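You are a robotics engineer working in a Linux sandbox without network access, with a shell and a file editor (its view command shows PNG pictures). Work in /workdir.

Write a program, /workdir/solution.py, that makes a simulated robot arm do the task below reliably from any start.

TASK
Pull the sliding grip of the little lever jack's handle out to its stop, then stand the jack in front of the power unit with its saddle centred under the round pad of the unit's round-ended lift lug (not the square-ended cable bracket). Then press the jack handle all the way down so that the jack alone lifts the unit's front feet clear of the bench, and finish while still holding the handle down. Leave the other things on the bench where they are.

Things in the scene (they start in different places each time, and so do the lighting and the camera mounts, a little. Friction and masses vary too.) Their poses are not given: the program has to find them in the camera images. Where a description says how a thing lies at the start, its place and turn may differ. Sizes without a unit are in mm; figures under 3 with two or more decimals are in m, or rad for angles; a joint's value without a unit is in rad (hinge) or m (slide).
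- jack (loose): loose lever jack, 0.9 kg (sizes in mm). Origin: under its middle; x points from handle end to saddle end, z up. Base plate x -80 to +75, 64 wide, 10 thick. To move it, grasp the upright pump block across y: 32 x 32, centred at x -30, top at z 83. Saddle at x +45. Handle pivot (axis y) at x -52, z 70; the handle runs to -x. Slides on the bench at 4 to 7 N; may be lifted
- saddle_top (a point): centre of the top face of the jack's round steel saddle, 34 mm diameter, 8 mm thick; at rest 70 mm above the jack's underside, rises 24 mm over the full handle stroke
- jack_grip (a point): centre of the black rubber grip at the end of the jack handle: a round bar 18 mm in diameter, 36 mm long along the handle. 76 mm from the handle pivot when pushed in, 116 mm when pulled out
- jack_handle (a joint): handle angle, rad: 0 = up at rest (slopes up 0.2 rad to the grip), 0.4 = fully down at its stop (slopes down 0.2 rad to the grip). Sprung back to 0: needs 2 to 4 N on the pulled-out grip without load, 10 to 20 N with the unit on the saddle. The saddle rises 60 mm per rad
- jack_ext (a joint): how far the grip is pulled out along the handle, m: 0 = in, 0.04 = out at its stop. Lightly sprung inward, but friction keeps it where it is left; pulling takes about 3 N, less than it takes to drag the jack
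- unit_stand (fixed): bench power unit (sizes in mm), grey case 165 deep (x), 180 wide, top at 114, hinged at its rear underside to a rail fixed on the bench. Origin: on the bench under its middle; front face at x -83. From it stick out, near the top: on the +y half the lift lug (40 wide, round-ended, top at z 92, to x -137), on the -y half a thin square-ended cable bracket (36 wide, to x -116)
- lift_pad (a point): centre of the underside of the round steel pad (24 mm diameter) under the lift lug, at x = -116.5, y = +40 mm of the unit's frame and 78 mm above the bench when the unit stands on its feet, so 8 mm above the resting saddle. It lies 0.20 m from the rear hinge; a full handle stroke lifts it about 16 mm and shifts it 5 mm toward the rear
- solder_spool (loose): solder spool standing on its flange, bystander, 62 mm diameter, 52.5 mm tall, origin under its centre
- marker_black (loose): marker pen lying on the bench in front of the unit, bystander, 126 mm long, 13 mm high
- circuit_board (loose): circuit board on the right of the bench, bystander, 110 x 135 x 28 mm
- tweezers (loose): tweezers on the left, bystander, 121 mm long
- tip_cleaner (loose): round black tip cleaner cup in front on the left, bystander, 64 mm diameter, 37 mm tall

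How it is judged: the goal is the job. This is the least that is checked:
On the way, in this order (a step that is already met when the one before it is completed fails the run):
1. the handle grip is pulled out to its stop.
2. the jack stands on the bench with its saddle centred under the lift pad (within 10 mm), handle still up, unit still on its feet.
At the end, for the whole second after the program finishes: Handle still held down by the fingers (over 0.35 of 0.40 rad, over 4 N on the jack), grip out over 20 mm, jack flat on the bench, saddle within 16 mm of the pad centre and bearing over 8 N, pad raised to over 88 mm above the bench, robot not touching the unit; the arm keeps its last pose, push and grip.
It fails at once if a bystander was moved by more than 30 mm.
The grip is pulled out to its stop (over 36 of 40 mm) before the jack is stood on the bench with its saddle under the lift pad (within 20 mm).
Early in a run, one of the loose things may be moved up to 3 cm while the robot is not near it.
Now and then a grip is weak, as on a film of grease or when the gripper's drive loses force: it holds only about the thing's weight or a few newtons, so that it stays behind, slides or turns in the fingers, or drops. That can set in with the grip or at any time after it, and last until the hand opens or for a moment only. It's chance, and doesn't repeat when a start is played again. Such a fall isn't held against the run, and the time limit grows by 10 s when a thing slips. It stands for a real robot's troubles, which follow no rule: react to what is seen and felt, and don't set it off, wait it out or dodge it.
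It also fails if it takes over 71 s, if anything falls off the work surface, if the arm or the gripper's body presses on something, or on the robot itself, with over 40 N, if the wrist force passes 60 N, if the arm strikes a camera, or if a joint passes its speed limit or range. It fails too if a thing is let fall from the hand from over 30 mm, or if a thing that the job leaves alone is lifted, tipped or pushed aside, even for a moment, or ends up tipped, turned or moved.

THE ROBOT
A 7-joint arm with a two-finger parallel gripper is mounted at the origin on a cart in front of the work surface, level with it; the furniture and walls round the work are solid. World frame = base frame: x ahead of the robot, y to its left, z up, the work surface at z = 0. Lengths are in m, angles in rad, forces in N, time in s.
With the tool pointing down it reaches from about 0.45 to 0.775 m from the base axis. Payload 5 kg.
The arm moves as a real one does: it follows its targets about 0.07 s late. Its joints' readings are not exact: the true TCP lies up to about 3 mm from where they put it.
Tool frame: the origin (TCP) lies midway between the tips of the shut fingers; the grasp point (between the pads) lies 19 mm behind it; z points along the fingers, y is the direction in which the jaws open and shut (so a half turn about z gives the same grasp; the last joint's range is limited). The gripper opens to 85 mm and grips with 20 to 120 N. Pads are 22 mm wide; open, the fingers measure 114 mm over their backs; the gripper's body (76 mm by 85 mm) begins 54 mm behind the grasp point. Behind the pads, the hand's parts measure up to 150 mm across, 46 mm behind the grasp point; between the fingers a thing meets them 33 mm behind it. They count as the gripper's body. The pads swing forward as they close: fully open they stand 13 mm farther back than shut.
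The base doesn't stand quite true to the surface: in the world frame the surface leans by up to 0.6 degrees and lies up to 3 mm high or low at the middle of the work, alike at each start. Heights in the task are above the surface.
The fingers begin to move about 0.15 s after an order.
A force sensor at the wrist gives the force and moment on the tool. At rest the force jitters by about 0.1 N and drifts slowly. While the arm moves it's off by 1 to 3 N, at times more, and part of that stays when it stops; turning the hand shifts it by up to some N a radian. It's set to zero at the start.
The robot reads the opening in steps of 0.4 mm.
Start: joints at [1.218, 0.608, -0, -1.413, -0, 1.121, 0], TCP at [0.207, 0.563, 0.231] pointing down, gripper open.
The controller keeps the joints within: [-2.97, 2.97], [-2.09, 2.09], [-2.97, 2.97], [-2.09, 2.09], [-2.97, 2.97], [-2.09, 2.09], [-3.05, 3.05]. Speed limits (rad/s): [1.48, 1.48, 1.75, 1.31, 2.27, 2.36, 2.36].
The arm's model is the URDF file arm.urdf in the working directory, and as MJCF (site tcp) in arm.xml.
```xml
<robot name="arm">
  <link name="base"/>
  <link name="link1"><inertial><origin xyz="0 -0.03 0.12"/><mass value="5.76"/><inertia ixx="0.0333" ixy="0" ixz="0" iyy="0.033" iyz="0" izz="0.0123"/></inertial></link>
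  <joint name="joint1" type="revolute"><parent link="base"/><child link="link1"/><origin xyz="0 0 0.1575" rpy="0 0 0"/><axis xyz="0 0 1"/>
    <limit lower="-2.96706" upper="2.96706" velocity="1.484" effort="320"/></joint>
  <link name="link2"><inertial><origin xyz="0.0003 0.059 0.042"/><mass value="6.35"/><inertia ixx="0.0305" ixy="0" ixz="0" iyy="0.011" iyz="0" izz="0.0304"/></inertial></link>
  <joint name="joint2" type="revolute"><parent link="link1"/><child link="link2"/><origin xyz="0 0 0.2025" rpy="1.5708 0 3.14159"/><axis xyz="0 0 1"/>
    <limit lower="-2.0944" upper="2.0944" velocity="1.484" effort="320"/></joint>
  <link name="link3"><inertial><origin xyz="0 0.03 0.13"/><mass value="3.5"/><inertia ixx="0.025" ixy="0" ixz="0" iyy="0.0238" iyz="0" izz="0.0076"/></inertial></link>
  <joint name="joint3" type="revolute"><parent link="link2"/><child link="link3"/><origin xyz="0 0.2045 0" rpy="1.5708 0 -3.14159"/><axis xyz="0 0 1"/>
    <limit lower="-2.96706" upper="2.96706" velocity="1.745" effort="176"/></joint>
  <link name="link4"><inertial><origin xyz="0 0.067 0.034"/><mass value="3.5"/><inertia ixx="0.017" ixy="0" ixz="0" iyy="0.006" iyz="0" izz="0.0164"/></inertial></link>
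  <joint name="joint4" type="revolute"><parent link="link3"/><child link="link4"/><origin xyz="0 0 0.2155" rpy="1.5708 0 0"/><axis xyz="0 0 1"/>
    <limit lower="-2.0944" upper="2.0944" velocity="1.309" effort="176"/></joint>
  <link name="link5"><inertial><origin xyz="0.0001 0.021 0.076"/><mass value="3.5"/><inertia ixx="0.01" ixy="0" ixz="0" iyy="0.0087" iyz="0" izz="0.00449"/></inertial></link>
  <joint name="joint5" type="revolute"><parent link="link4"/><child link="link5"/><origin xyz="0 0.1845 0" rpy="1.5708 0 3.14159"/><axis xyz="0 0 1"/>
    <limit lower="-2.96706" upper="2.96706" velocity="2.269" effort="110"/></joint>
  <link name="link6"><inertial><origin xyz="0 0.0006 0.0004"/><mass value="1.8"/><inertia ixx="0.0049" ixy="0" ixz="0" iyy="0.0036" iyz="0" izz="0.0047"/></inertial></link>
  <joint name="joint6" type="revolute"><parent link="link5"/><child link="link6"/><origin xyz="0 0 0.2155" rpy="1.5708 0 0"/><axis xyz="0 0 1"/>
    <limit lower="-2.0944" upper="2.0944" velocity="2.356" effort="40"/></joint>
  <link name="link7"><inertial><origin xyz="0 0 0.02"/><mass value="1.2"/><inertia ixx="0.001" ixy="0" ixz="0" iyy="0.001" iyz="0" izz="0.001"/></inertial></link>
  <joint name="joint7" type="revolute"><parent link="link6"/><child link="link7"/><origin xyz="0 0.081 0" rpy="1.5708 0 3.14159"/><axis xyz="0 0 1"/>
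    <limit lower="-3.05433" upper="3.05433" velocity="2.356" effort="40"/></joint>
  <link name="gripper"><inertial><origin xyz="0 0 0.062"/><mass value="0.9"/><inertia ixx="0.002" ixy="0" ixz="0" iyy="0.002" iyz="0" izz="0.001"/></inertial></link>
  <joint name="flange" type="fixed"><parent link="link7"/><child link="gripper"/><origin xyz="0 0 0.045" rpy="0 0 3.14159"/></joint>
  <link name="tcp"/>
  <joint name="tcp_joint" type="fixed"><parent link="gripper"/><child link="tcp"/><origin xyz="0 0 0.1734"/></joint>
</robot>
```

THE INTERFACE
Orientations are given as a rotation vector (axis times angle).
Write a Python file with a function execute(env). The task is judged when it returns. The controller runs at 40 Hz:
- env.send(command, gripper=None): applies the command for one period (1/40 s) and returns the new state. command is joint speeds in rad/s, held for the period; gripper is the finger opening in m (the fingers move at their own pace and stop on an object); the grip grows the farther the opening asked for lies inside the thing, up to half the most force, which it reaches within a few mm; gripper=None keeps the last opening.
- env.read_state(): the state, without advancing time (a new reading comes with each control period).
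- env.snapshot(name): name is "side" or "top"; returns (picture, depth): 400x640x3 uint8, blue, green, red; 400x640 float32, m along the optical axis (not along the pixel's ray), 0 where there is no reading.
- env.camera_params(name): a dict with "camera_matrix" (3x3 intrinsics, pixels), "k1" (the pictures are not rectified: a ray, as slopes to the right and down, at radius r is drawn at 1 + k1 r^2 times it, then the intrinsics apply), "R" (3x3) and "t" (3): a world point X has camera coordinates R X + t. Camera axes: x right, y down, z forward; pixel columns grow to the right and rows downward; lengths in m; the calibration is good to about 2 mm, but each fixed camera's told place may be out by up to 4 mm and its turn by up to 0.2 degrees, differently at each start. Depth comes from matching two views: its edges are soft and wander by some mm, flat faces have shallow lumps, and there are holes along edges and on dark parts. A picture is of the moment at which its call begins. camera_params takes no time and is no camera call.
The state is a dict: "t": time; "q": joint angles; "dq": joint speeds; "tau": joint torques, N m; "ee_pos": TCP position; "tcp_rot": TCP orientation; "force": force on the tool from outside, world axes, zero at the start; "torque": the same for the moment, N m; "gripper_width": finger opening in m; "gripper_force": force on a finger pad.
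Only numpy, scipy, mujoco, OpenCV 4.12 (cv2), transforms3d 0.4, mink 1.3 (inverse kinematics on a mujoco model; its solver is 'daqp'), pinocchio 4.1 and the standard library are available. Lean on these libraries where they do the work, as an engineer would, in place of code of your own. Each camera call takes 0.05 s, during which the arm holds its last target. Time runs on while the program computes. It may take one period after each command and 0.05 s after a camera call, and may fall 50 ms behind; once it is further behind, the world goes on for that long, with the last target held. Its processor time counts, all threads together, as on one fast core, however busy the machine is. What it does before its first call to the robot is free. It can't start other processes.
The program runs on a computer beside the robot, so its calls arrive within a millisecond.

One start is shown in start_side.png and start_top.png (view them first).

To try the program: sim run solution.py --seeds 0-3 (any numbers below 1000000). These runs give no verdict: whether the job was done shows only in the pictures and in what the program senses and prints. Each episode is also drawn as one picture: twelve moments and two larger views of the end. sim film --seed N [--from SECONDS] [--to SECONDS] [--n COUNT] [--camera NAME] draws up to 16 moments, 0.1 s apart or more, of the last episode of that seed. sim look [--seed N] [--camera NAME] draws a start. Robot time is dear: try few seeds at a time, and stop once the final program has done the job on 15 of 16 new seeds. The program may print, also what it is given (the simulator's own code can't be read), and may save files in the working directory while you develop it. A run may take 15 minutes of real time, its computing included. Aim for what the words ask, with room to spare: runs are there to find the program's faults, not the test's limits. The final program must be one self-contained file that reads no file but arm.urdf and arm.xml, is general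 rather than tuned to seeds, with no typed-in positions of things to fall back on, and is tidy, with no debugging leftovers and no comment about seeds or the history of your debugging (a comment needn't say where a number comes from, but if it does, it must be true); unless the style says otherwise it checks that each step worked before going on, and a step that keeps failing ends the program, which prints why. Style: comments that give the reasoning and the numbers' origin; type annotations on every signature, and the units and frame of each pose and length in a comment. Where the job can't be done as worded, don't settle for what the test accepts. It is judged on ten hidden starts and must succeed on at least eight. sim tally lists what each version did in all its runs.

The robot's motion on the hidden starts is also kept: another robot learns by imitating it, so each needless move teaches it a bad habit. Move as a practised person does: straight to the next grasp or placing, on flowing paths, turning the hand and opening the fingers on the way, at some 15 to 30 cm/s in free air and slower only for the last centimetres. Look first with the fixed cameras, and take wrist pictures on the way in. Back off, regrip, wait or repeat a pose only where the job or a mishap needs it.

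View /workdir/start_side.png

View /workdir/start_top.png

```bash
cd /workdir; ls -la; cat arm.xml; sim --help; nproc; python3 --version
```

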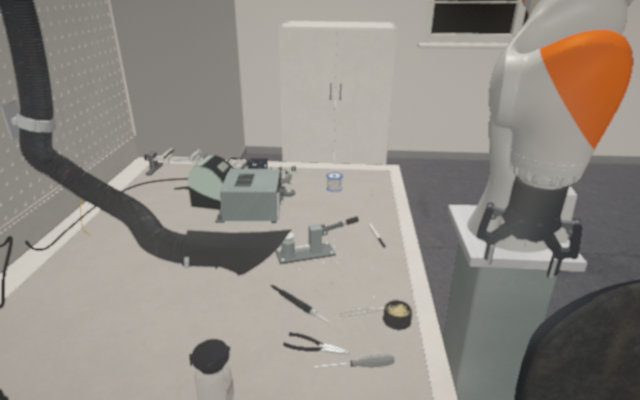

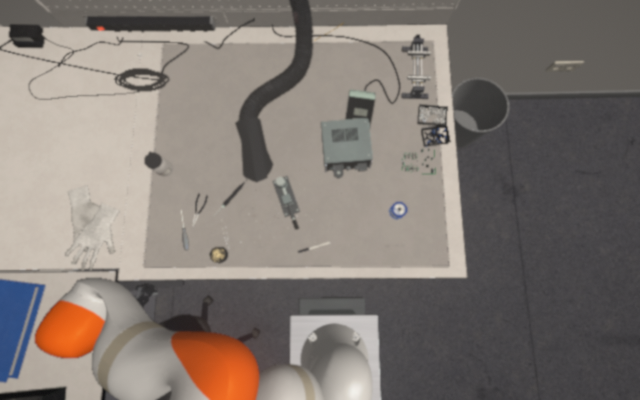

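```text
total 528
drwxr-xr-x  3 agent agent   4096 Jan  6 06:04 .
drwxr-xr-x 23 root  root    4096 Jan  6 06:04 ..
-rw-r--r--  1 agent agent   3293 Jan  1  1970 arm.urdf
-rw-r--r--  1 agent agent   2247 Jan  1  1970 arm.xml
drwxr-xr-x  2 agent agent   4096 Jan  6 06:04 pics
-rw-r--r--  1 agent agent 256128 Jan  1  1970 start_side.png
-rw-r--r--  1 agent agent 258778 Jan  1  1970 start_top.png
<mujoco model="arm">
  <compiler angle="radian" eulerseq="XYZ"/>
  <worldbody>
    <body name="link1" pos="0 0 0.1575" euler="0 0 0">
      <joint name="joint1" axis="0 0 1" range="-2.96706 2.96706" armature="6.59"/>
      <inertial pos="0 -0.03 0.12" mass="5.76" fullinertia="0.0333 0.033 0.0123 0 0 0"/>
      <body name="link2" pos="0 0 0.2025" euler="1.5708 0 3.14159">
        <joint name="joint2" axis="0 0 1" range="-2.0944 2.0944" armature="6.58"/>
        <inertial pos="0.0003 0.059 0.042" mass="6.35" fullinertia="0.0305 0.011 0.0304 0 0 0"/>
        <body name="link3" pos="0 0.2045 0" euler="1.5708 0 -3.14159">
          <joint name="joint3" axis="0 0 1" range="-2.96706 2.96706" armature="3.12"/>
          <inertial pos="0 0.03 0.13" mass="3.5" fullinertia="0.025 0.0238 0.0076 0 0 0"/>
          <body name="link4" pos="0 0 0.2155" euler="1.5708 0 0">
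            <joint name="joint4" axis="0 0 1" range="-2.0944 2.0944" armature="3.12"/>
            <inertial pos="0 0.067 0.034" mass="3.5" fullinertia="0.017 0.006 0.0164 0 0 0"/>
            <body name="link5" pos="0 0.1845 0" euler="1.5708 0 3.14159">
              <joint name="joint5" axis="0 0 1" range="-2.96706 2.96706" armature="1.76"/>
              <inertial pos="0.0001 0.021 0.076" mass="3.5" fullinertia="0.01 0.0087 0.00449 0 0 0"/>
              <body name="link6" pos="0 0 0.2155" euler="1.5708 0 0">
                <joint name="joint6" axis="0 0 1" range="-2.0944 2.0944" armature="0.512"/>
                <inertial pos="0 0.0006 0.0004" mass="1.8" fullinertia="0.0049 0.0036 0.0047 0 0 0"/>
                <body name="link7" pos="0 0.081 0" euler="1.5708 0 3.14159">
                  <joint name="joint7" axis="0 0 1" range="-3.05433 3.05433" armature="0.504"/>
                  <inertial pos="0 0 0.02" mass="1.2" fullinertia="0.001 0.001 0.001 0 0 0"/>
                  <body name="gripper" pos="0 0 0.045" euler="0 0 3.14159">
                    <inertial pos="0 0 0.062" mass="0.9" diaginertia="0.002 0.002 0.001"/>
                    <site name="tcp" pos="0 0 0.1734"/>
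                  </body>
                </body>
              </body>
            </body>
          </body>
        </body>
      </body>
    </body>
  </worldbody>
</mujoco>usage: sim [-h] {run,look,film,tally} ...

positional arguments:
  {run,look,film,tally}

options:
  -h, --help            show this help message and exit
4
Python 3.13.15
```

```bash
cd /workdir; sim run --help; sim look --help; sim film --help; mkdir -p data; cat > probe.py <<'E'
import numpy as np, pickle, time, os
def execute(env):
    out={}
    for n in ("side","top"):
        out[n]=[env.snapshot(n) for _ in range(4)]
        out[n+"_p"]=env.camera_params(n)
    out["s"]=env.read_state()
    print(out["s"],out["side_p"],out["top_p"])
    pickle.dump(out,open("data/p_%d.pkl"%time.time_ns(),"wb"))
E
sim run probe.py --seeds 0-1; ls data pics
```

```text
usage: sim run [-h] [--seeds SEEDS] [--film] program

positional arguments:
  program

options:
  -h, --help     show this help message and exit
  --seeds SEEDS
  --film
usage: sim look [-h] [--seed SEED] [--camera CAMERA]

options:
  -h, --help       show this help message and exit
  --seed SEED
  --camera CAMERA
usage: sim film [-h] [--seed SEED] [--from START] [--to STOP] [--n N]
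                [--camera CAMERA]

options:
  -h, --help       show this help message and exit
  --seed SEED
  --from START
  --to STOP
  --n N
  --camera CAMERA
seed 0: ran (1.7 s)
  peaks (forces smoothed over 0.04 s; joint_speed as a share of its limit): {'wrist_N': 0.03, 'joint_speed': 0.0}
  printed:
    {'t': 0.4, 'q': array([ 1.21801807e+00,  6.07784087e-01, -5.43832929e-06, -1.41323430e+00,
           -3.97427548e-05,  1.12063411e+00,  3.77957540e-06]), 'dq': array([ 8.09757776e-04,  3.75461620e-05, -4.02593837e-04,  1.30012425e-04,
            4.86042766e-04,  2.10362002e-05, -5.83662352e-04]), 'tau': array([-3.65279147e-01, -5.82210770e+01, -6.03352885e-01,  2.38841913e+01,
           -6.61090097e-01,  1.03628079e-02, -2.42086544e-03]), 'ee_pos': array([0.207304  , 0.56301055, 0.23131829]), 'tcp_rot': array([ 2.57672001e+00,  1.79713742e+00, -4.21565965e-05]), 'force': array([0.02524886, 0.05284113, 0.04754547]), 'torque': array([0.00030439, 0.00261855, 0.00860941]), 'gripper_force': 0.0, 'gripper_width': 0.085248} {'camera_matrix': array([[454.52807247,   0.        , 319.60956561],
           [  0.        , 454.52807247, 202.75975744],
           [  0.        ,   0.        ,   1.        ]]), 'k1': 0.04547086593150263, 'R': array([[-0.99803461, -0.06201217, -0.00902296],
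           [-0.0189549 ,  0.43598073, -0.89975637],
           [ 0.05972968, -0.89781696, -0.43629929]]), 't': array([0.55510956, 0.07496152, 1.34759126])} {'camera_matrix': array([[357.95244239,   0.        , 322.03235079],
           [  0.        , 357.95244239, 201.11280488],
           [  0.        ,   0.        ,   1.        ]]), 'k1': 0.027750288544501112, 'R': array([[ 0.00400161, -0.99998983, -0.00208009],
           [-0.98260505, -0.00354582, -0.18567376],
           [ 0.1856645 ,  0.00278691, -0.98260924]]), 't': array([0.04192697, 0.57708063, 1.2837995 ])}
seed 1: ran (1.7 s)
  peaks (forces smoothed over 0.04 s; joint_speed as a share of its limit): {'wrist_N': 0.03, 'joint_speed': 0.0}
  printed:
    {'t': 0.4, 'q': array([ 1.21802565e+00,  6.07793132e-01,  3.59068703e-05, -1.41321038e+00,
           -7.86145552e-06,  1.12060367e+00,  2.95069602e-06]), 'dq': array([-7.46032147e-06, -1.11925097e-04, -1.30171340e-03, -7.53131830e-04,
            1.00662891e-03, -3.98669969e-04,  7.65044326e-05]), 'tau': array([-3.58970897e-01, -5.82190973e+01, -5.99270063e-01,  2.38836675e+01,
           -6.59308599e-01,  2.92060271e-03, -3.81085031e-03]), 'ee_pos': array([0.20727637, 0.56304126, 0.23132148]), 'tcp_rot': array([-2.57674645e+00, -1.79721039e+00,  3.07931895e-05]), 'force': array([ 0.11265567,  0.01645066, -0.030132  ]), 'torque': array([-0.00459044, -0.00140915,  0.00940244]), 'gripper_force': 0.0, 'gripper_width': 0.085248} {'camera_matrix': array([[454.52807247,   0.        , 319.60956561],
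           [  0.        , 454.52807247, 202.75975744],
           [  0.        ,   0.        ,   1.        ]]), 'k1': 0.04547086593150263, 'R': array([[-0.99889583, -0.04685905, -0.00336782],
           [-0.01826319,  0.45336435, -0.89113816],
           [ 0.04328473, -0.89009269, -0.45371955]]), 't': array([0.55135962, 0.06629823, 1.37170761])} {'camera_matrix': array([[357.95244239,   0.        , 322.03235079],
           [  0.        , 357.95244239, 201.11280488],
           [  0.        ,   0.        ,   1.        ]]), 'k1': 0.027750288544501112, 'R': array([[-1.91182875e-02, -9.99817174e-01,  3.30034023e-04],
           [-9.86715006e-01,  1.88144841e-02, -1.61367632e-01],
           [ 1.61331920e-01, -3.41072230e-03, -9.86894310e-01]]), 't': array([0.03483028, 0.54620275, 1.29458818])}
2 run
data:
p_1799215473617270930.pkl
p_1799215473644892113.pkl

pics:
```

```bash
cd /workdir; sim run probe.py --seeds 2-9 >/dev/null; ls -la data pics; sim look --seed 0; sim look --seed 0 --camera foo; sim film --seed 0 --camera foo; cat > viz.py <<'E'
import numpy as np, pickle, glob, cv2
fs=sorted(glob.glob("data/p_*.pkl"))
def cloud(d,p):
    K=p["camera_matrix"];v,u=np.mgrid[:400,:640]
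    x=(u-K[0,2])/K[0,0];y=(v-K[1,2])/K[1,1]
    a,b=x.copy(),y.copy()
    for _ in range(6):
        f=1+p["k1"]*(a*a+b*b);a=x/f;b=y/f
    C=np.stack([a*d,b*d,d],-1)
    return (C-p["t"])@p["R"]
if __name__=="__main__":
  o=pickle.load(open(fs[0],"rb"))
  rows=[]
  for n,(x0,y0) in (("top",(230,90)),("side",(180,140))):
    im,d=o[n][0];P=cloud(d,o[n+"_p"])
    z=cv2.applyColorMap(np.clip((P[...,2]+.01)/.14*255,0,255).astype(np.uint8),cv2.COLORMAP_TURBO);z[d==0]=0
    rows.append(np.hstack([cv2.resize(a[y0:y0+160,x0:x0+200],None,fx=4,fy=4,interpolation=cv2.INTER_NEAREST) for a in (im,z)]))
  cv2.imwrite("v.png",np.vstack(rows))
E
python3 viz.py
```

View /workdir/v.png

```text
data:
total 140048
drwxr-xr-x 2 agent agent     4096 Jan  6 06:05 .
drwxr-xr-x 4 agent agent     4096 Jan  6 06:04 ..
-rw-r--r-- 1 agent agent 14338179 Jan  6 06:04 p_1799215473617270930.pkl
-rw-r--r-- 1 agent agent 14338179 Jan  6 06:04 p_1799215473644892113.pkl
-rw-r--r-- 1 agent agent 14338179 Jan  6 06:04 p_1799215495726465144.pkl
-rw-r--r-- 1 agent agent 14338179 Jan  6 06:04 p_1799215496082875500.pkl
-rw-r--r-- 1 agent agent 14338179 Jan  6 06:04 p_1799215496124284802.pkl
-rw-r--r-- 1 agent agent 14338179 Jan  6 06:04 p_1799215496354482113.pkl
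-rw-r--r-- 1 agent agent 14338179 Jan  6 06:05 p_1799215509571221079.pkl
-rw-r--r-- 1 agent agent 14338179 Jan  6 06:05 p_1799215509781177231.pkl
-rw-r--r-- 1 agent agent 14338179 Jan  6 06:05 p_1799215510873029095.pkl
-rw-r--r-- 1 agent agent 14338179 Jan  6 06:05 p_1799215511826786530.pkl

pics:
total 8
drwxr-xr-x 2 agent agent 4096 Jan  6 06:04 .
drwxr-xr-x 4 agent agent 4096 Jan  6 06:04 ..
picture: /workdir/pics/look_1.png
refused: cameras: side, top
refused: cameras: side, top
```

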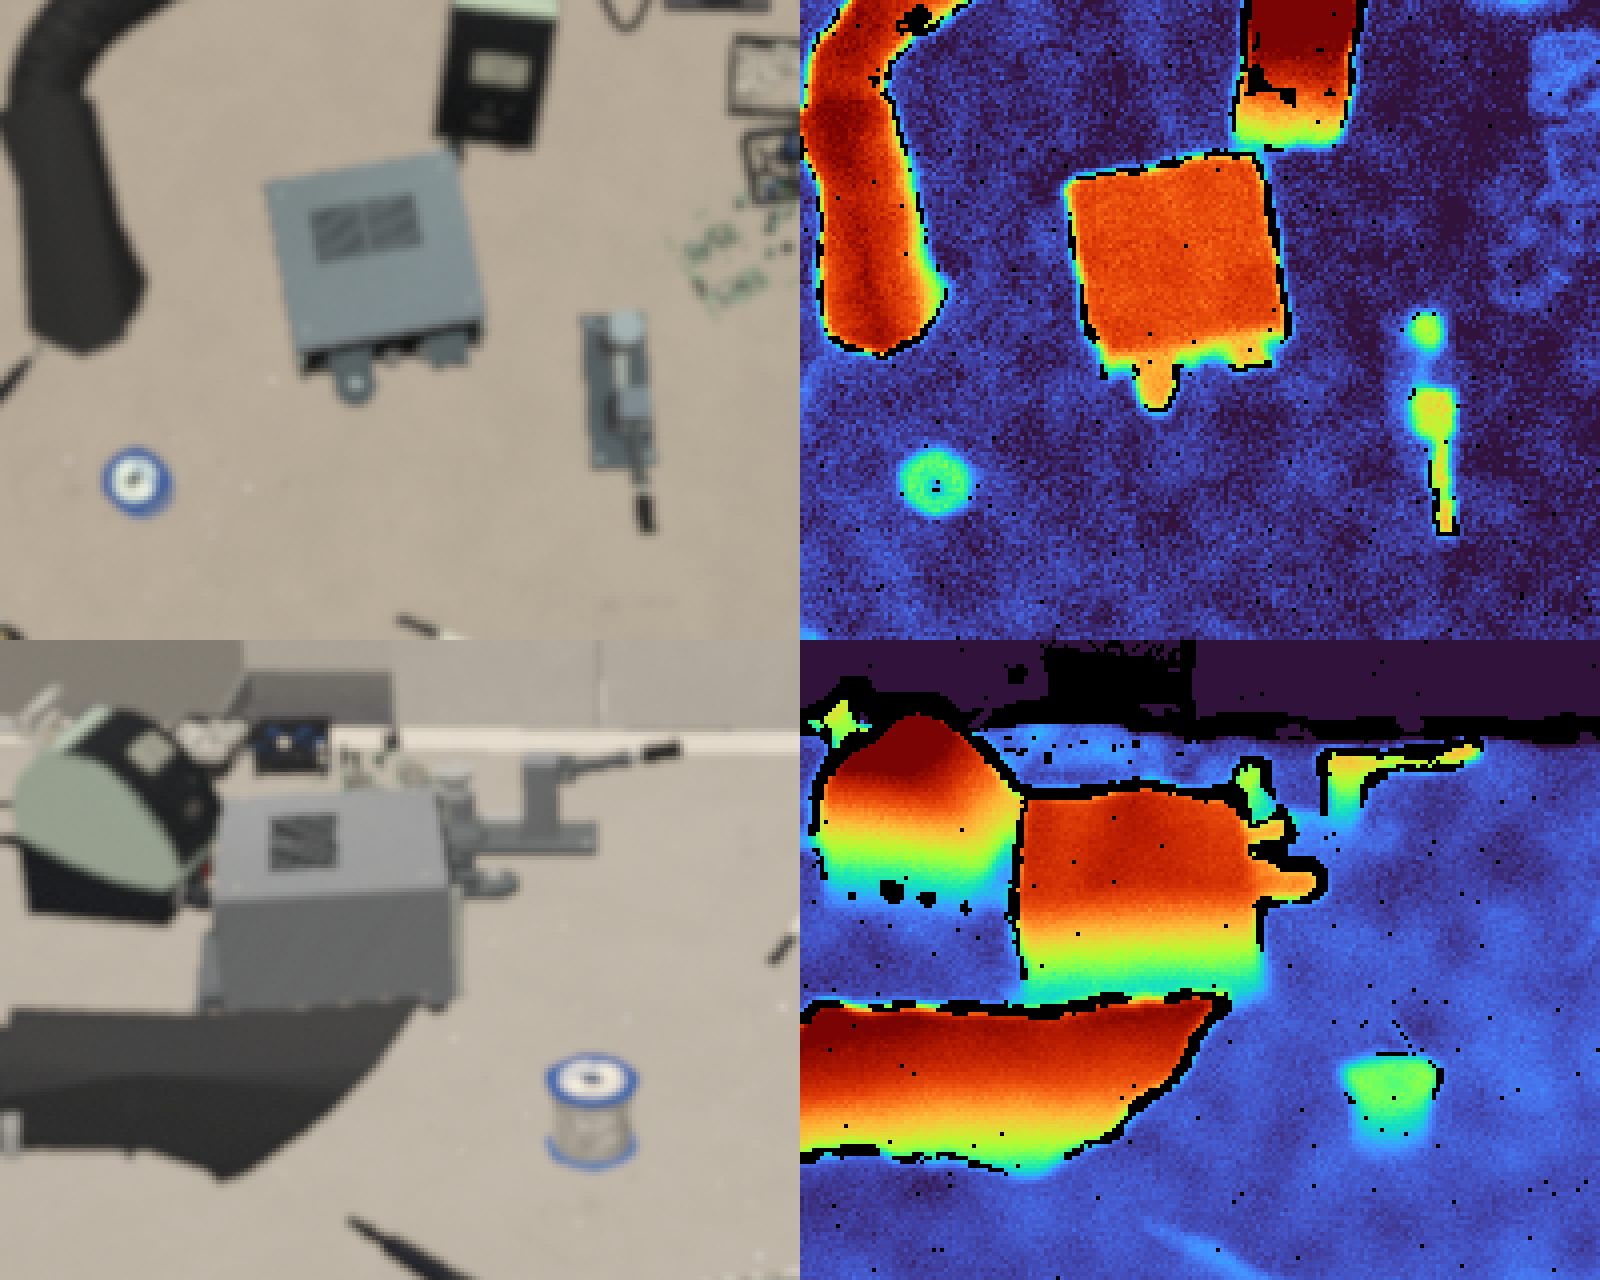

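```bash
cd /workdir; cat > v2.py <<'E'
from viz import *
T=[];S=[]
for f in fs:
    o=pickle.load(open(f,"rb"))
    im=np.mean([a[0] for a in o["top"]],0).astype(np.uint8)
    T.append(cv2.resize(im[90:280,200:450],None,fx=2,fy=2,interpolation=cv2.INTER_CUBIC))
    im=np.mean([a[0] for a in o["side"]],0).astype(np.uint8)
    S.append(cv2.resize(im[130:320,180:430],None,fx=2,fy=2,interpolation=cv2.INTER_CUBIC))
for n,L in(("vt",T),("vs",S)):
    L+= [L[0]*0]*2
    cv2.imwrite(n+".png",np.vstack([np.hstack(L[i:i+4]) for i in (0,4,8)]))
E
python3 v2.py
```

View /workdir/vt.png

View /workdir/vs.png

View /workdir/pics/look_1.png

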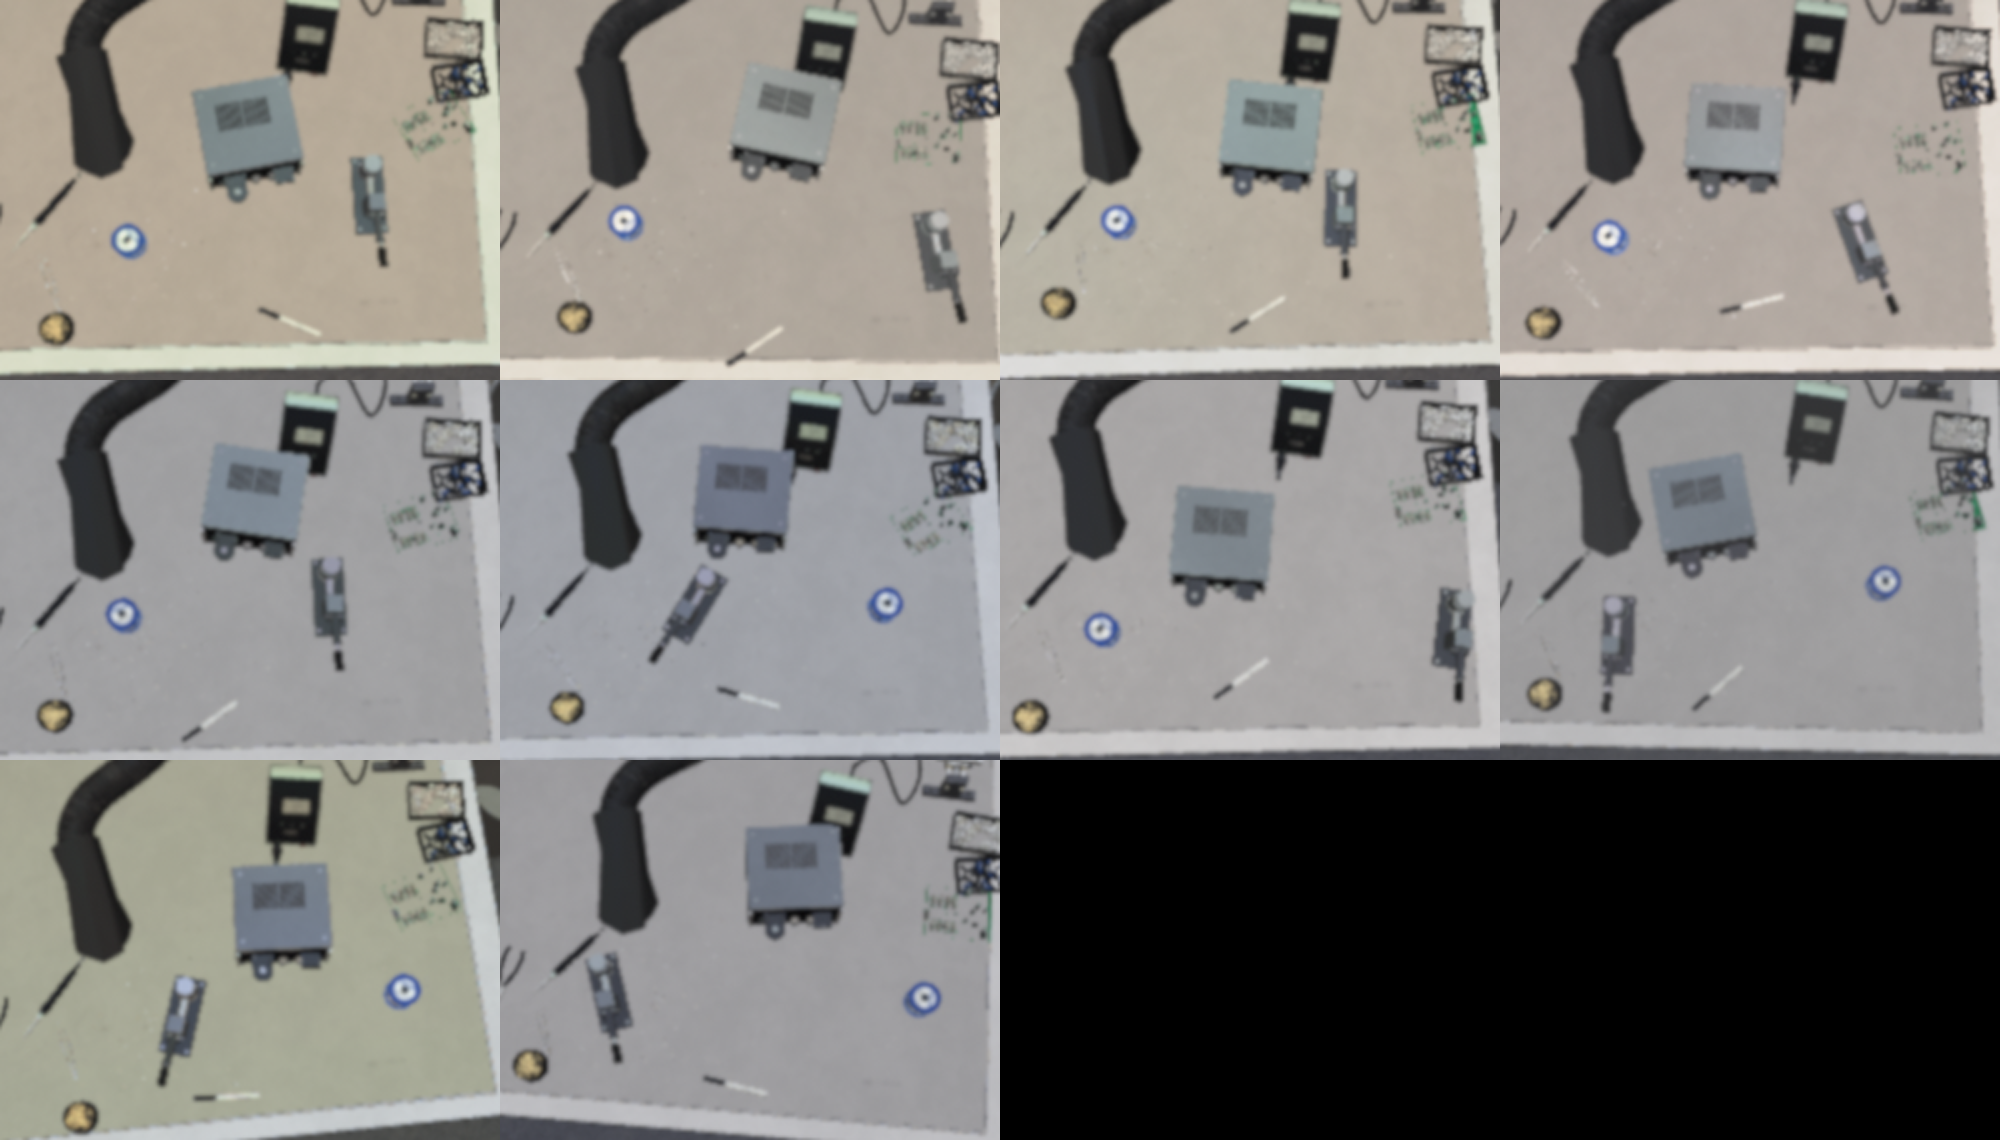

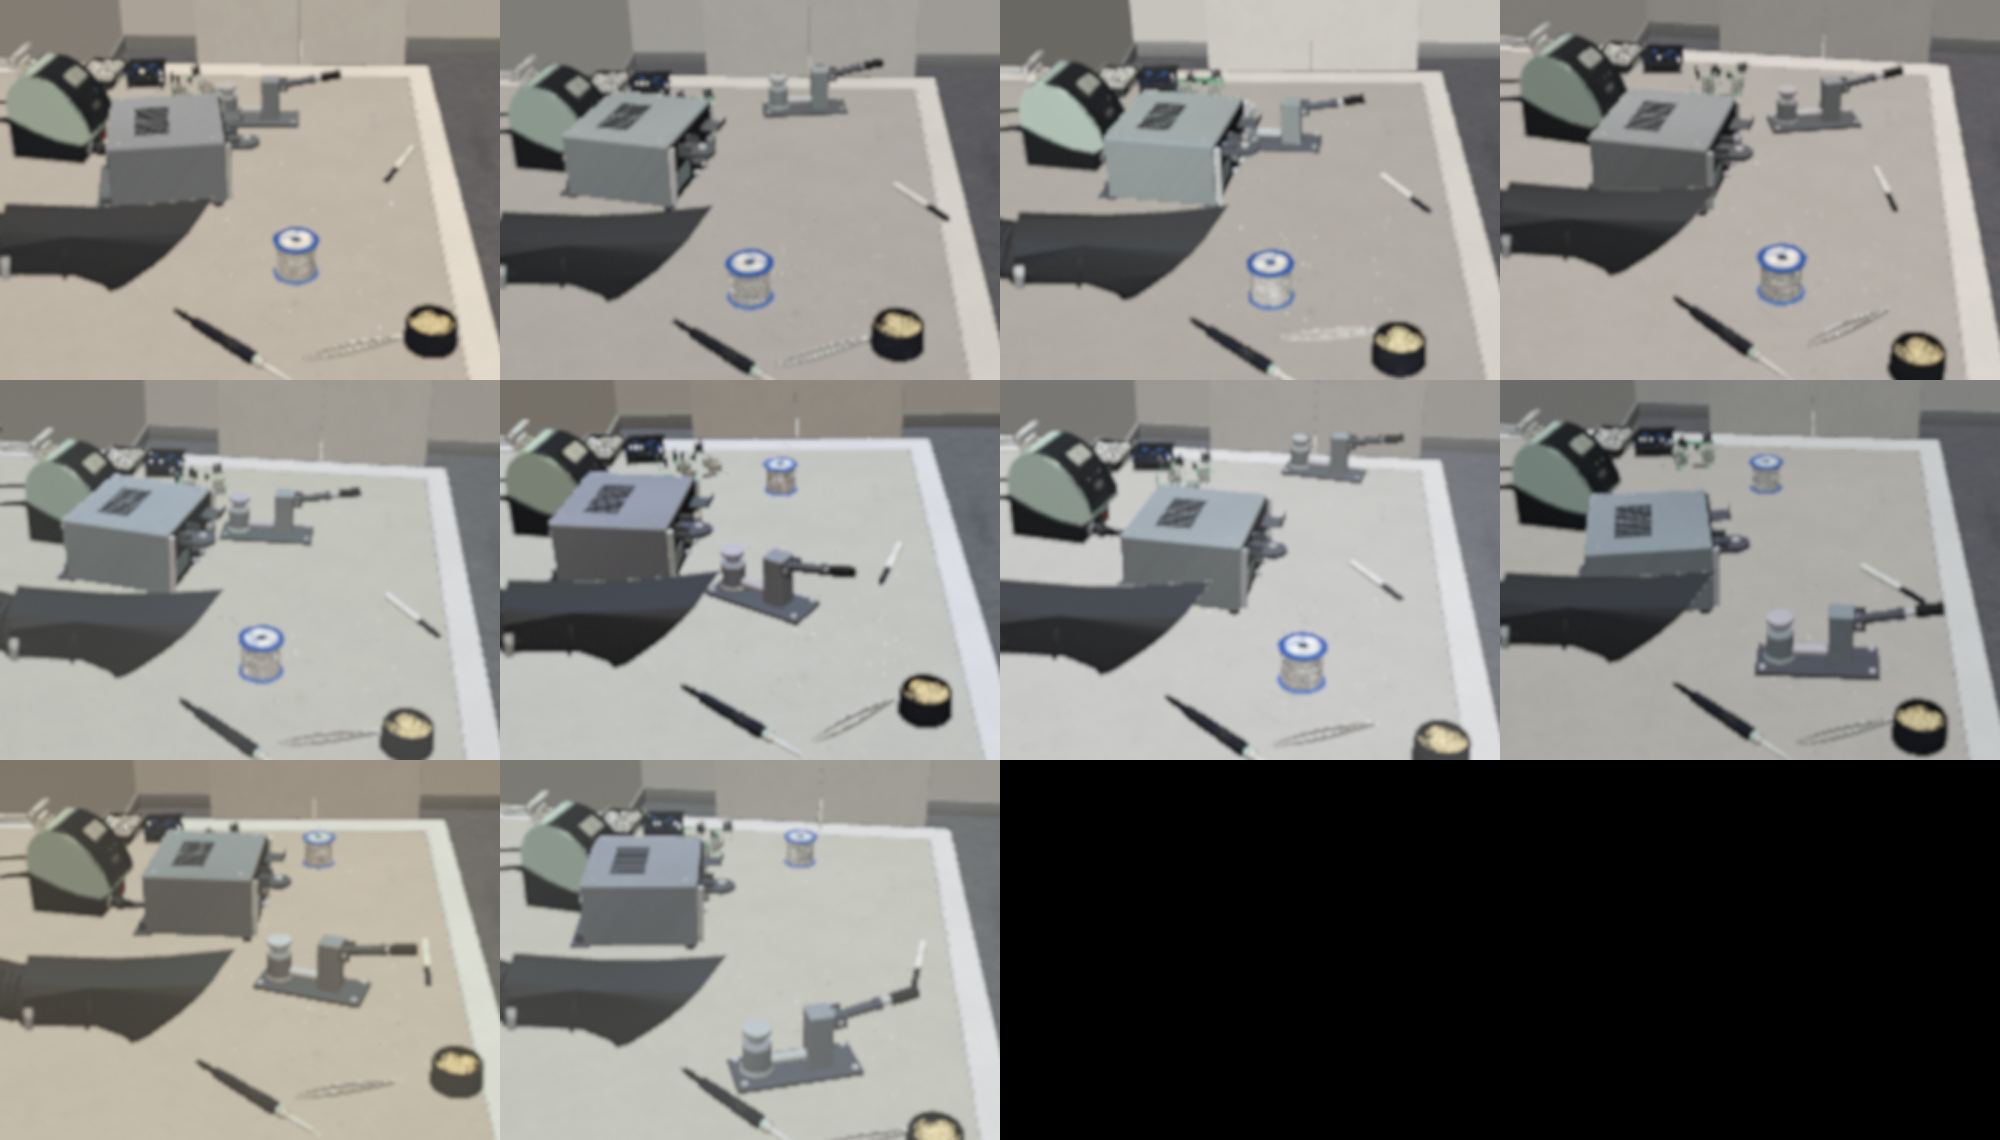

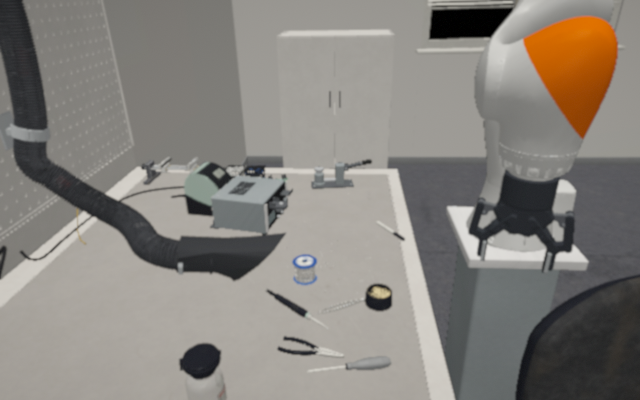

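```bash
cd /workdir; cat > v3.py <<'E'
from viz import *
def g(i,n,x,y,w,h,s):
    o=pickle.load(open(fs[i],"rb"));im=np.mean([a[0] for a in o[n]],0).astype(np.uint8)
    return cv2.resize(im[y:y+h,x:x+w],None,fx=s,fy=s,interpolation=cv2.INTER_LANCZOS4)
cv2.imwrite("v.png",np.vstack([np.hstack([g(9,"side",285,235,110,70,8),g(7,"side",295,220,110,70,8)]),np.hstack([g(6,"side",225,170,110,70,8),g(6,"top",255,135,110,70,8)])]))
for f in fs:
    o=pickle.load(open(f,"rb"))
    for n in("top","side"):
        p=o[n+"_p"];D=np.array([a[1] for a in o[n]]);P=cloud(np.median(D,0),p)
        m=(P[...,0]>.35)&(P[...,0]<.8)&(abs(P[...,1])<.4)&(abs(P[...,2])<.02)&(D.min(0)>0)
        Q=P[m];A=np.c_[Q[:,0]-.55,Q[:,1],np.ones(len(Q))];k=np.ones(len(Q),bool)
        for _ in range(4):
            c=np.linalg.lstsq(A[k],Q[k,2],rcond=None)[0];r=Q[:,2]-A@c;k=abs(r)<2.5*r[k].std()
        print(n,np.round(-p["R"].T@p["t"],3),"plane",np.round(c*1000,1),"res",round(r[k].std()*1e3,2),"temporal",round(float(np.median(D.std(0,ddof=1)[m]))*1e3,2),end=" | ")
    print()
E
python3 v3.py
```

View /workdir/v.png

```text
top [0.331 0.029 1.366] plane [-3.2  6.6 -4.3] res 2.36 temporal 2.86 | side [0.493 1.217 0.683] plane [-5.5  2.3  2.5] res 2.02 temporal 2.99 | 
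top [0.329 0.04  1.369] plane [-5.1  4.3 -0.7] res 2.38 temporal 2.81 | side [0.475 1.212 0.66 ] plane [-7.4  6.2 -7.3] res 2.05 temporal 3.1 | 
top [0.315 0.022 1.392] plane [-5.2  6.4 -0.3] res 2.43 temporal 2.93 | side [0.497 1.21  0.678] plane [-0.1  8.3 -2.4] res 2.07 temporal 2.91 | 
top [0.331 0.022 1.388] plane [-5.7  2.6  7.5] res 2.26 temporal 2.85 | side [0.475 1.207 0.674] plane [-1.1 -1.5  5.5] res 2.17 temporal 3.04 | 
top [0.332 0.028 1.363] plane [-5.2  4.1 -5.5] res 2.38 temporal 2.83 | side [0.483 1.219 0.684] plane [-7.7  2.1 -2. ] res 2.04 temporal 3.06 | 
top [0.305 0.028 1.394] plane [-3.1  4.2 -1.2] res 2.4 temporal 2.95 | side [0.506 1.208 0.667] plane [-5.2  4.9  2.2] res 1.99 temporal 3.03 | 
top [0.332 0.04  1.361] plane [-1.2  4.3 -3. ] res 2.21 temporal 2.8 | side [0.477 1.191 0.653] plane [-3.4  2.4  1.2] res 2.06 temporal 2.89 | 
top [0.314 0.01  1.39 ] plane [-2.8  3.5 -1.8] res 2.38 temporal 2.93 | side [0.479 1.204 0.684] plane [-6.5  7.9  1.8] res 2.38 temporal 3.08 | 
top [0.305 0.036 1.383] plane [-7.5  3.7  1.9] res 2.27 temporal 2.91 | side [0.503 1.222 0.675] plane [-5.5  3.   0.8] res 2.14 temporal 2.92 | 
top [0.301 0.022 1.391] plane [-2.7  3.4  0.3] res 2.39 temporal 2.92 | side [0.493 1.192 0.669] plane [-5.6  5.8 -4.2] res 2.01 temporal 3.05 |
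```

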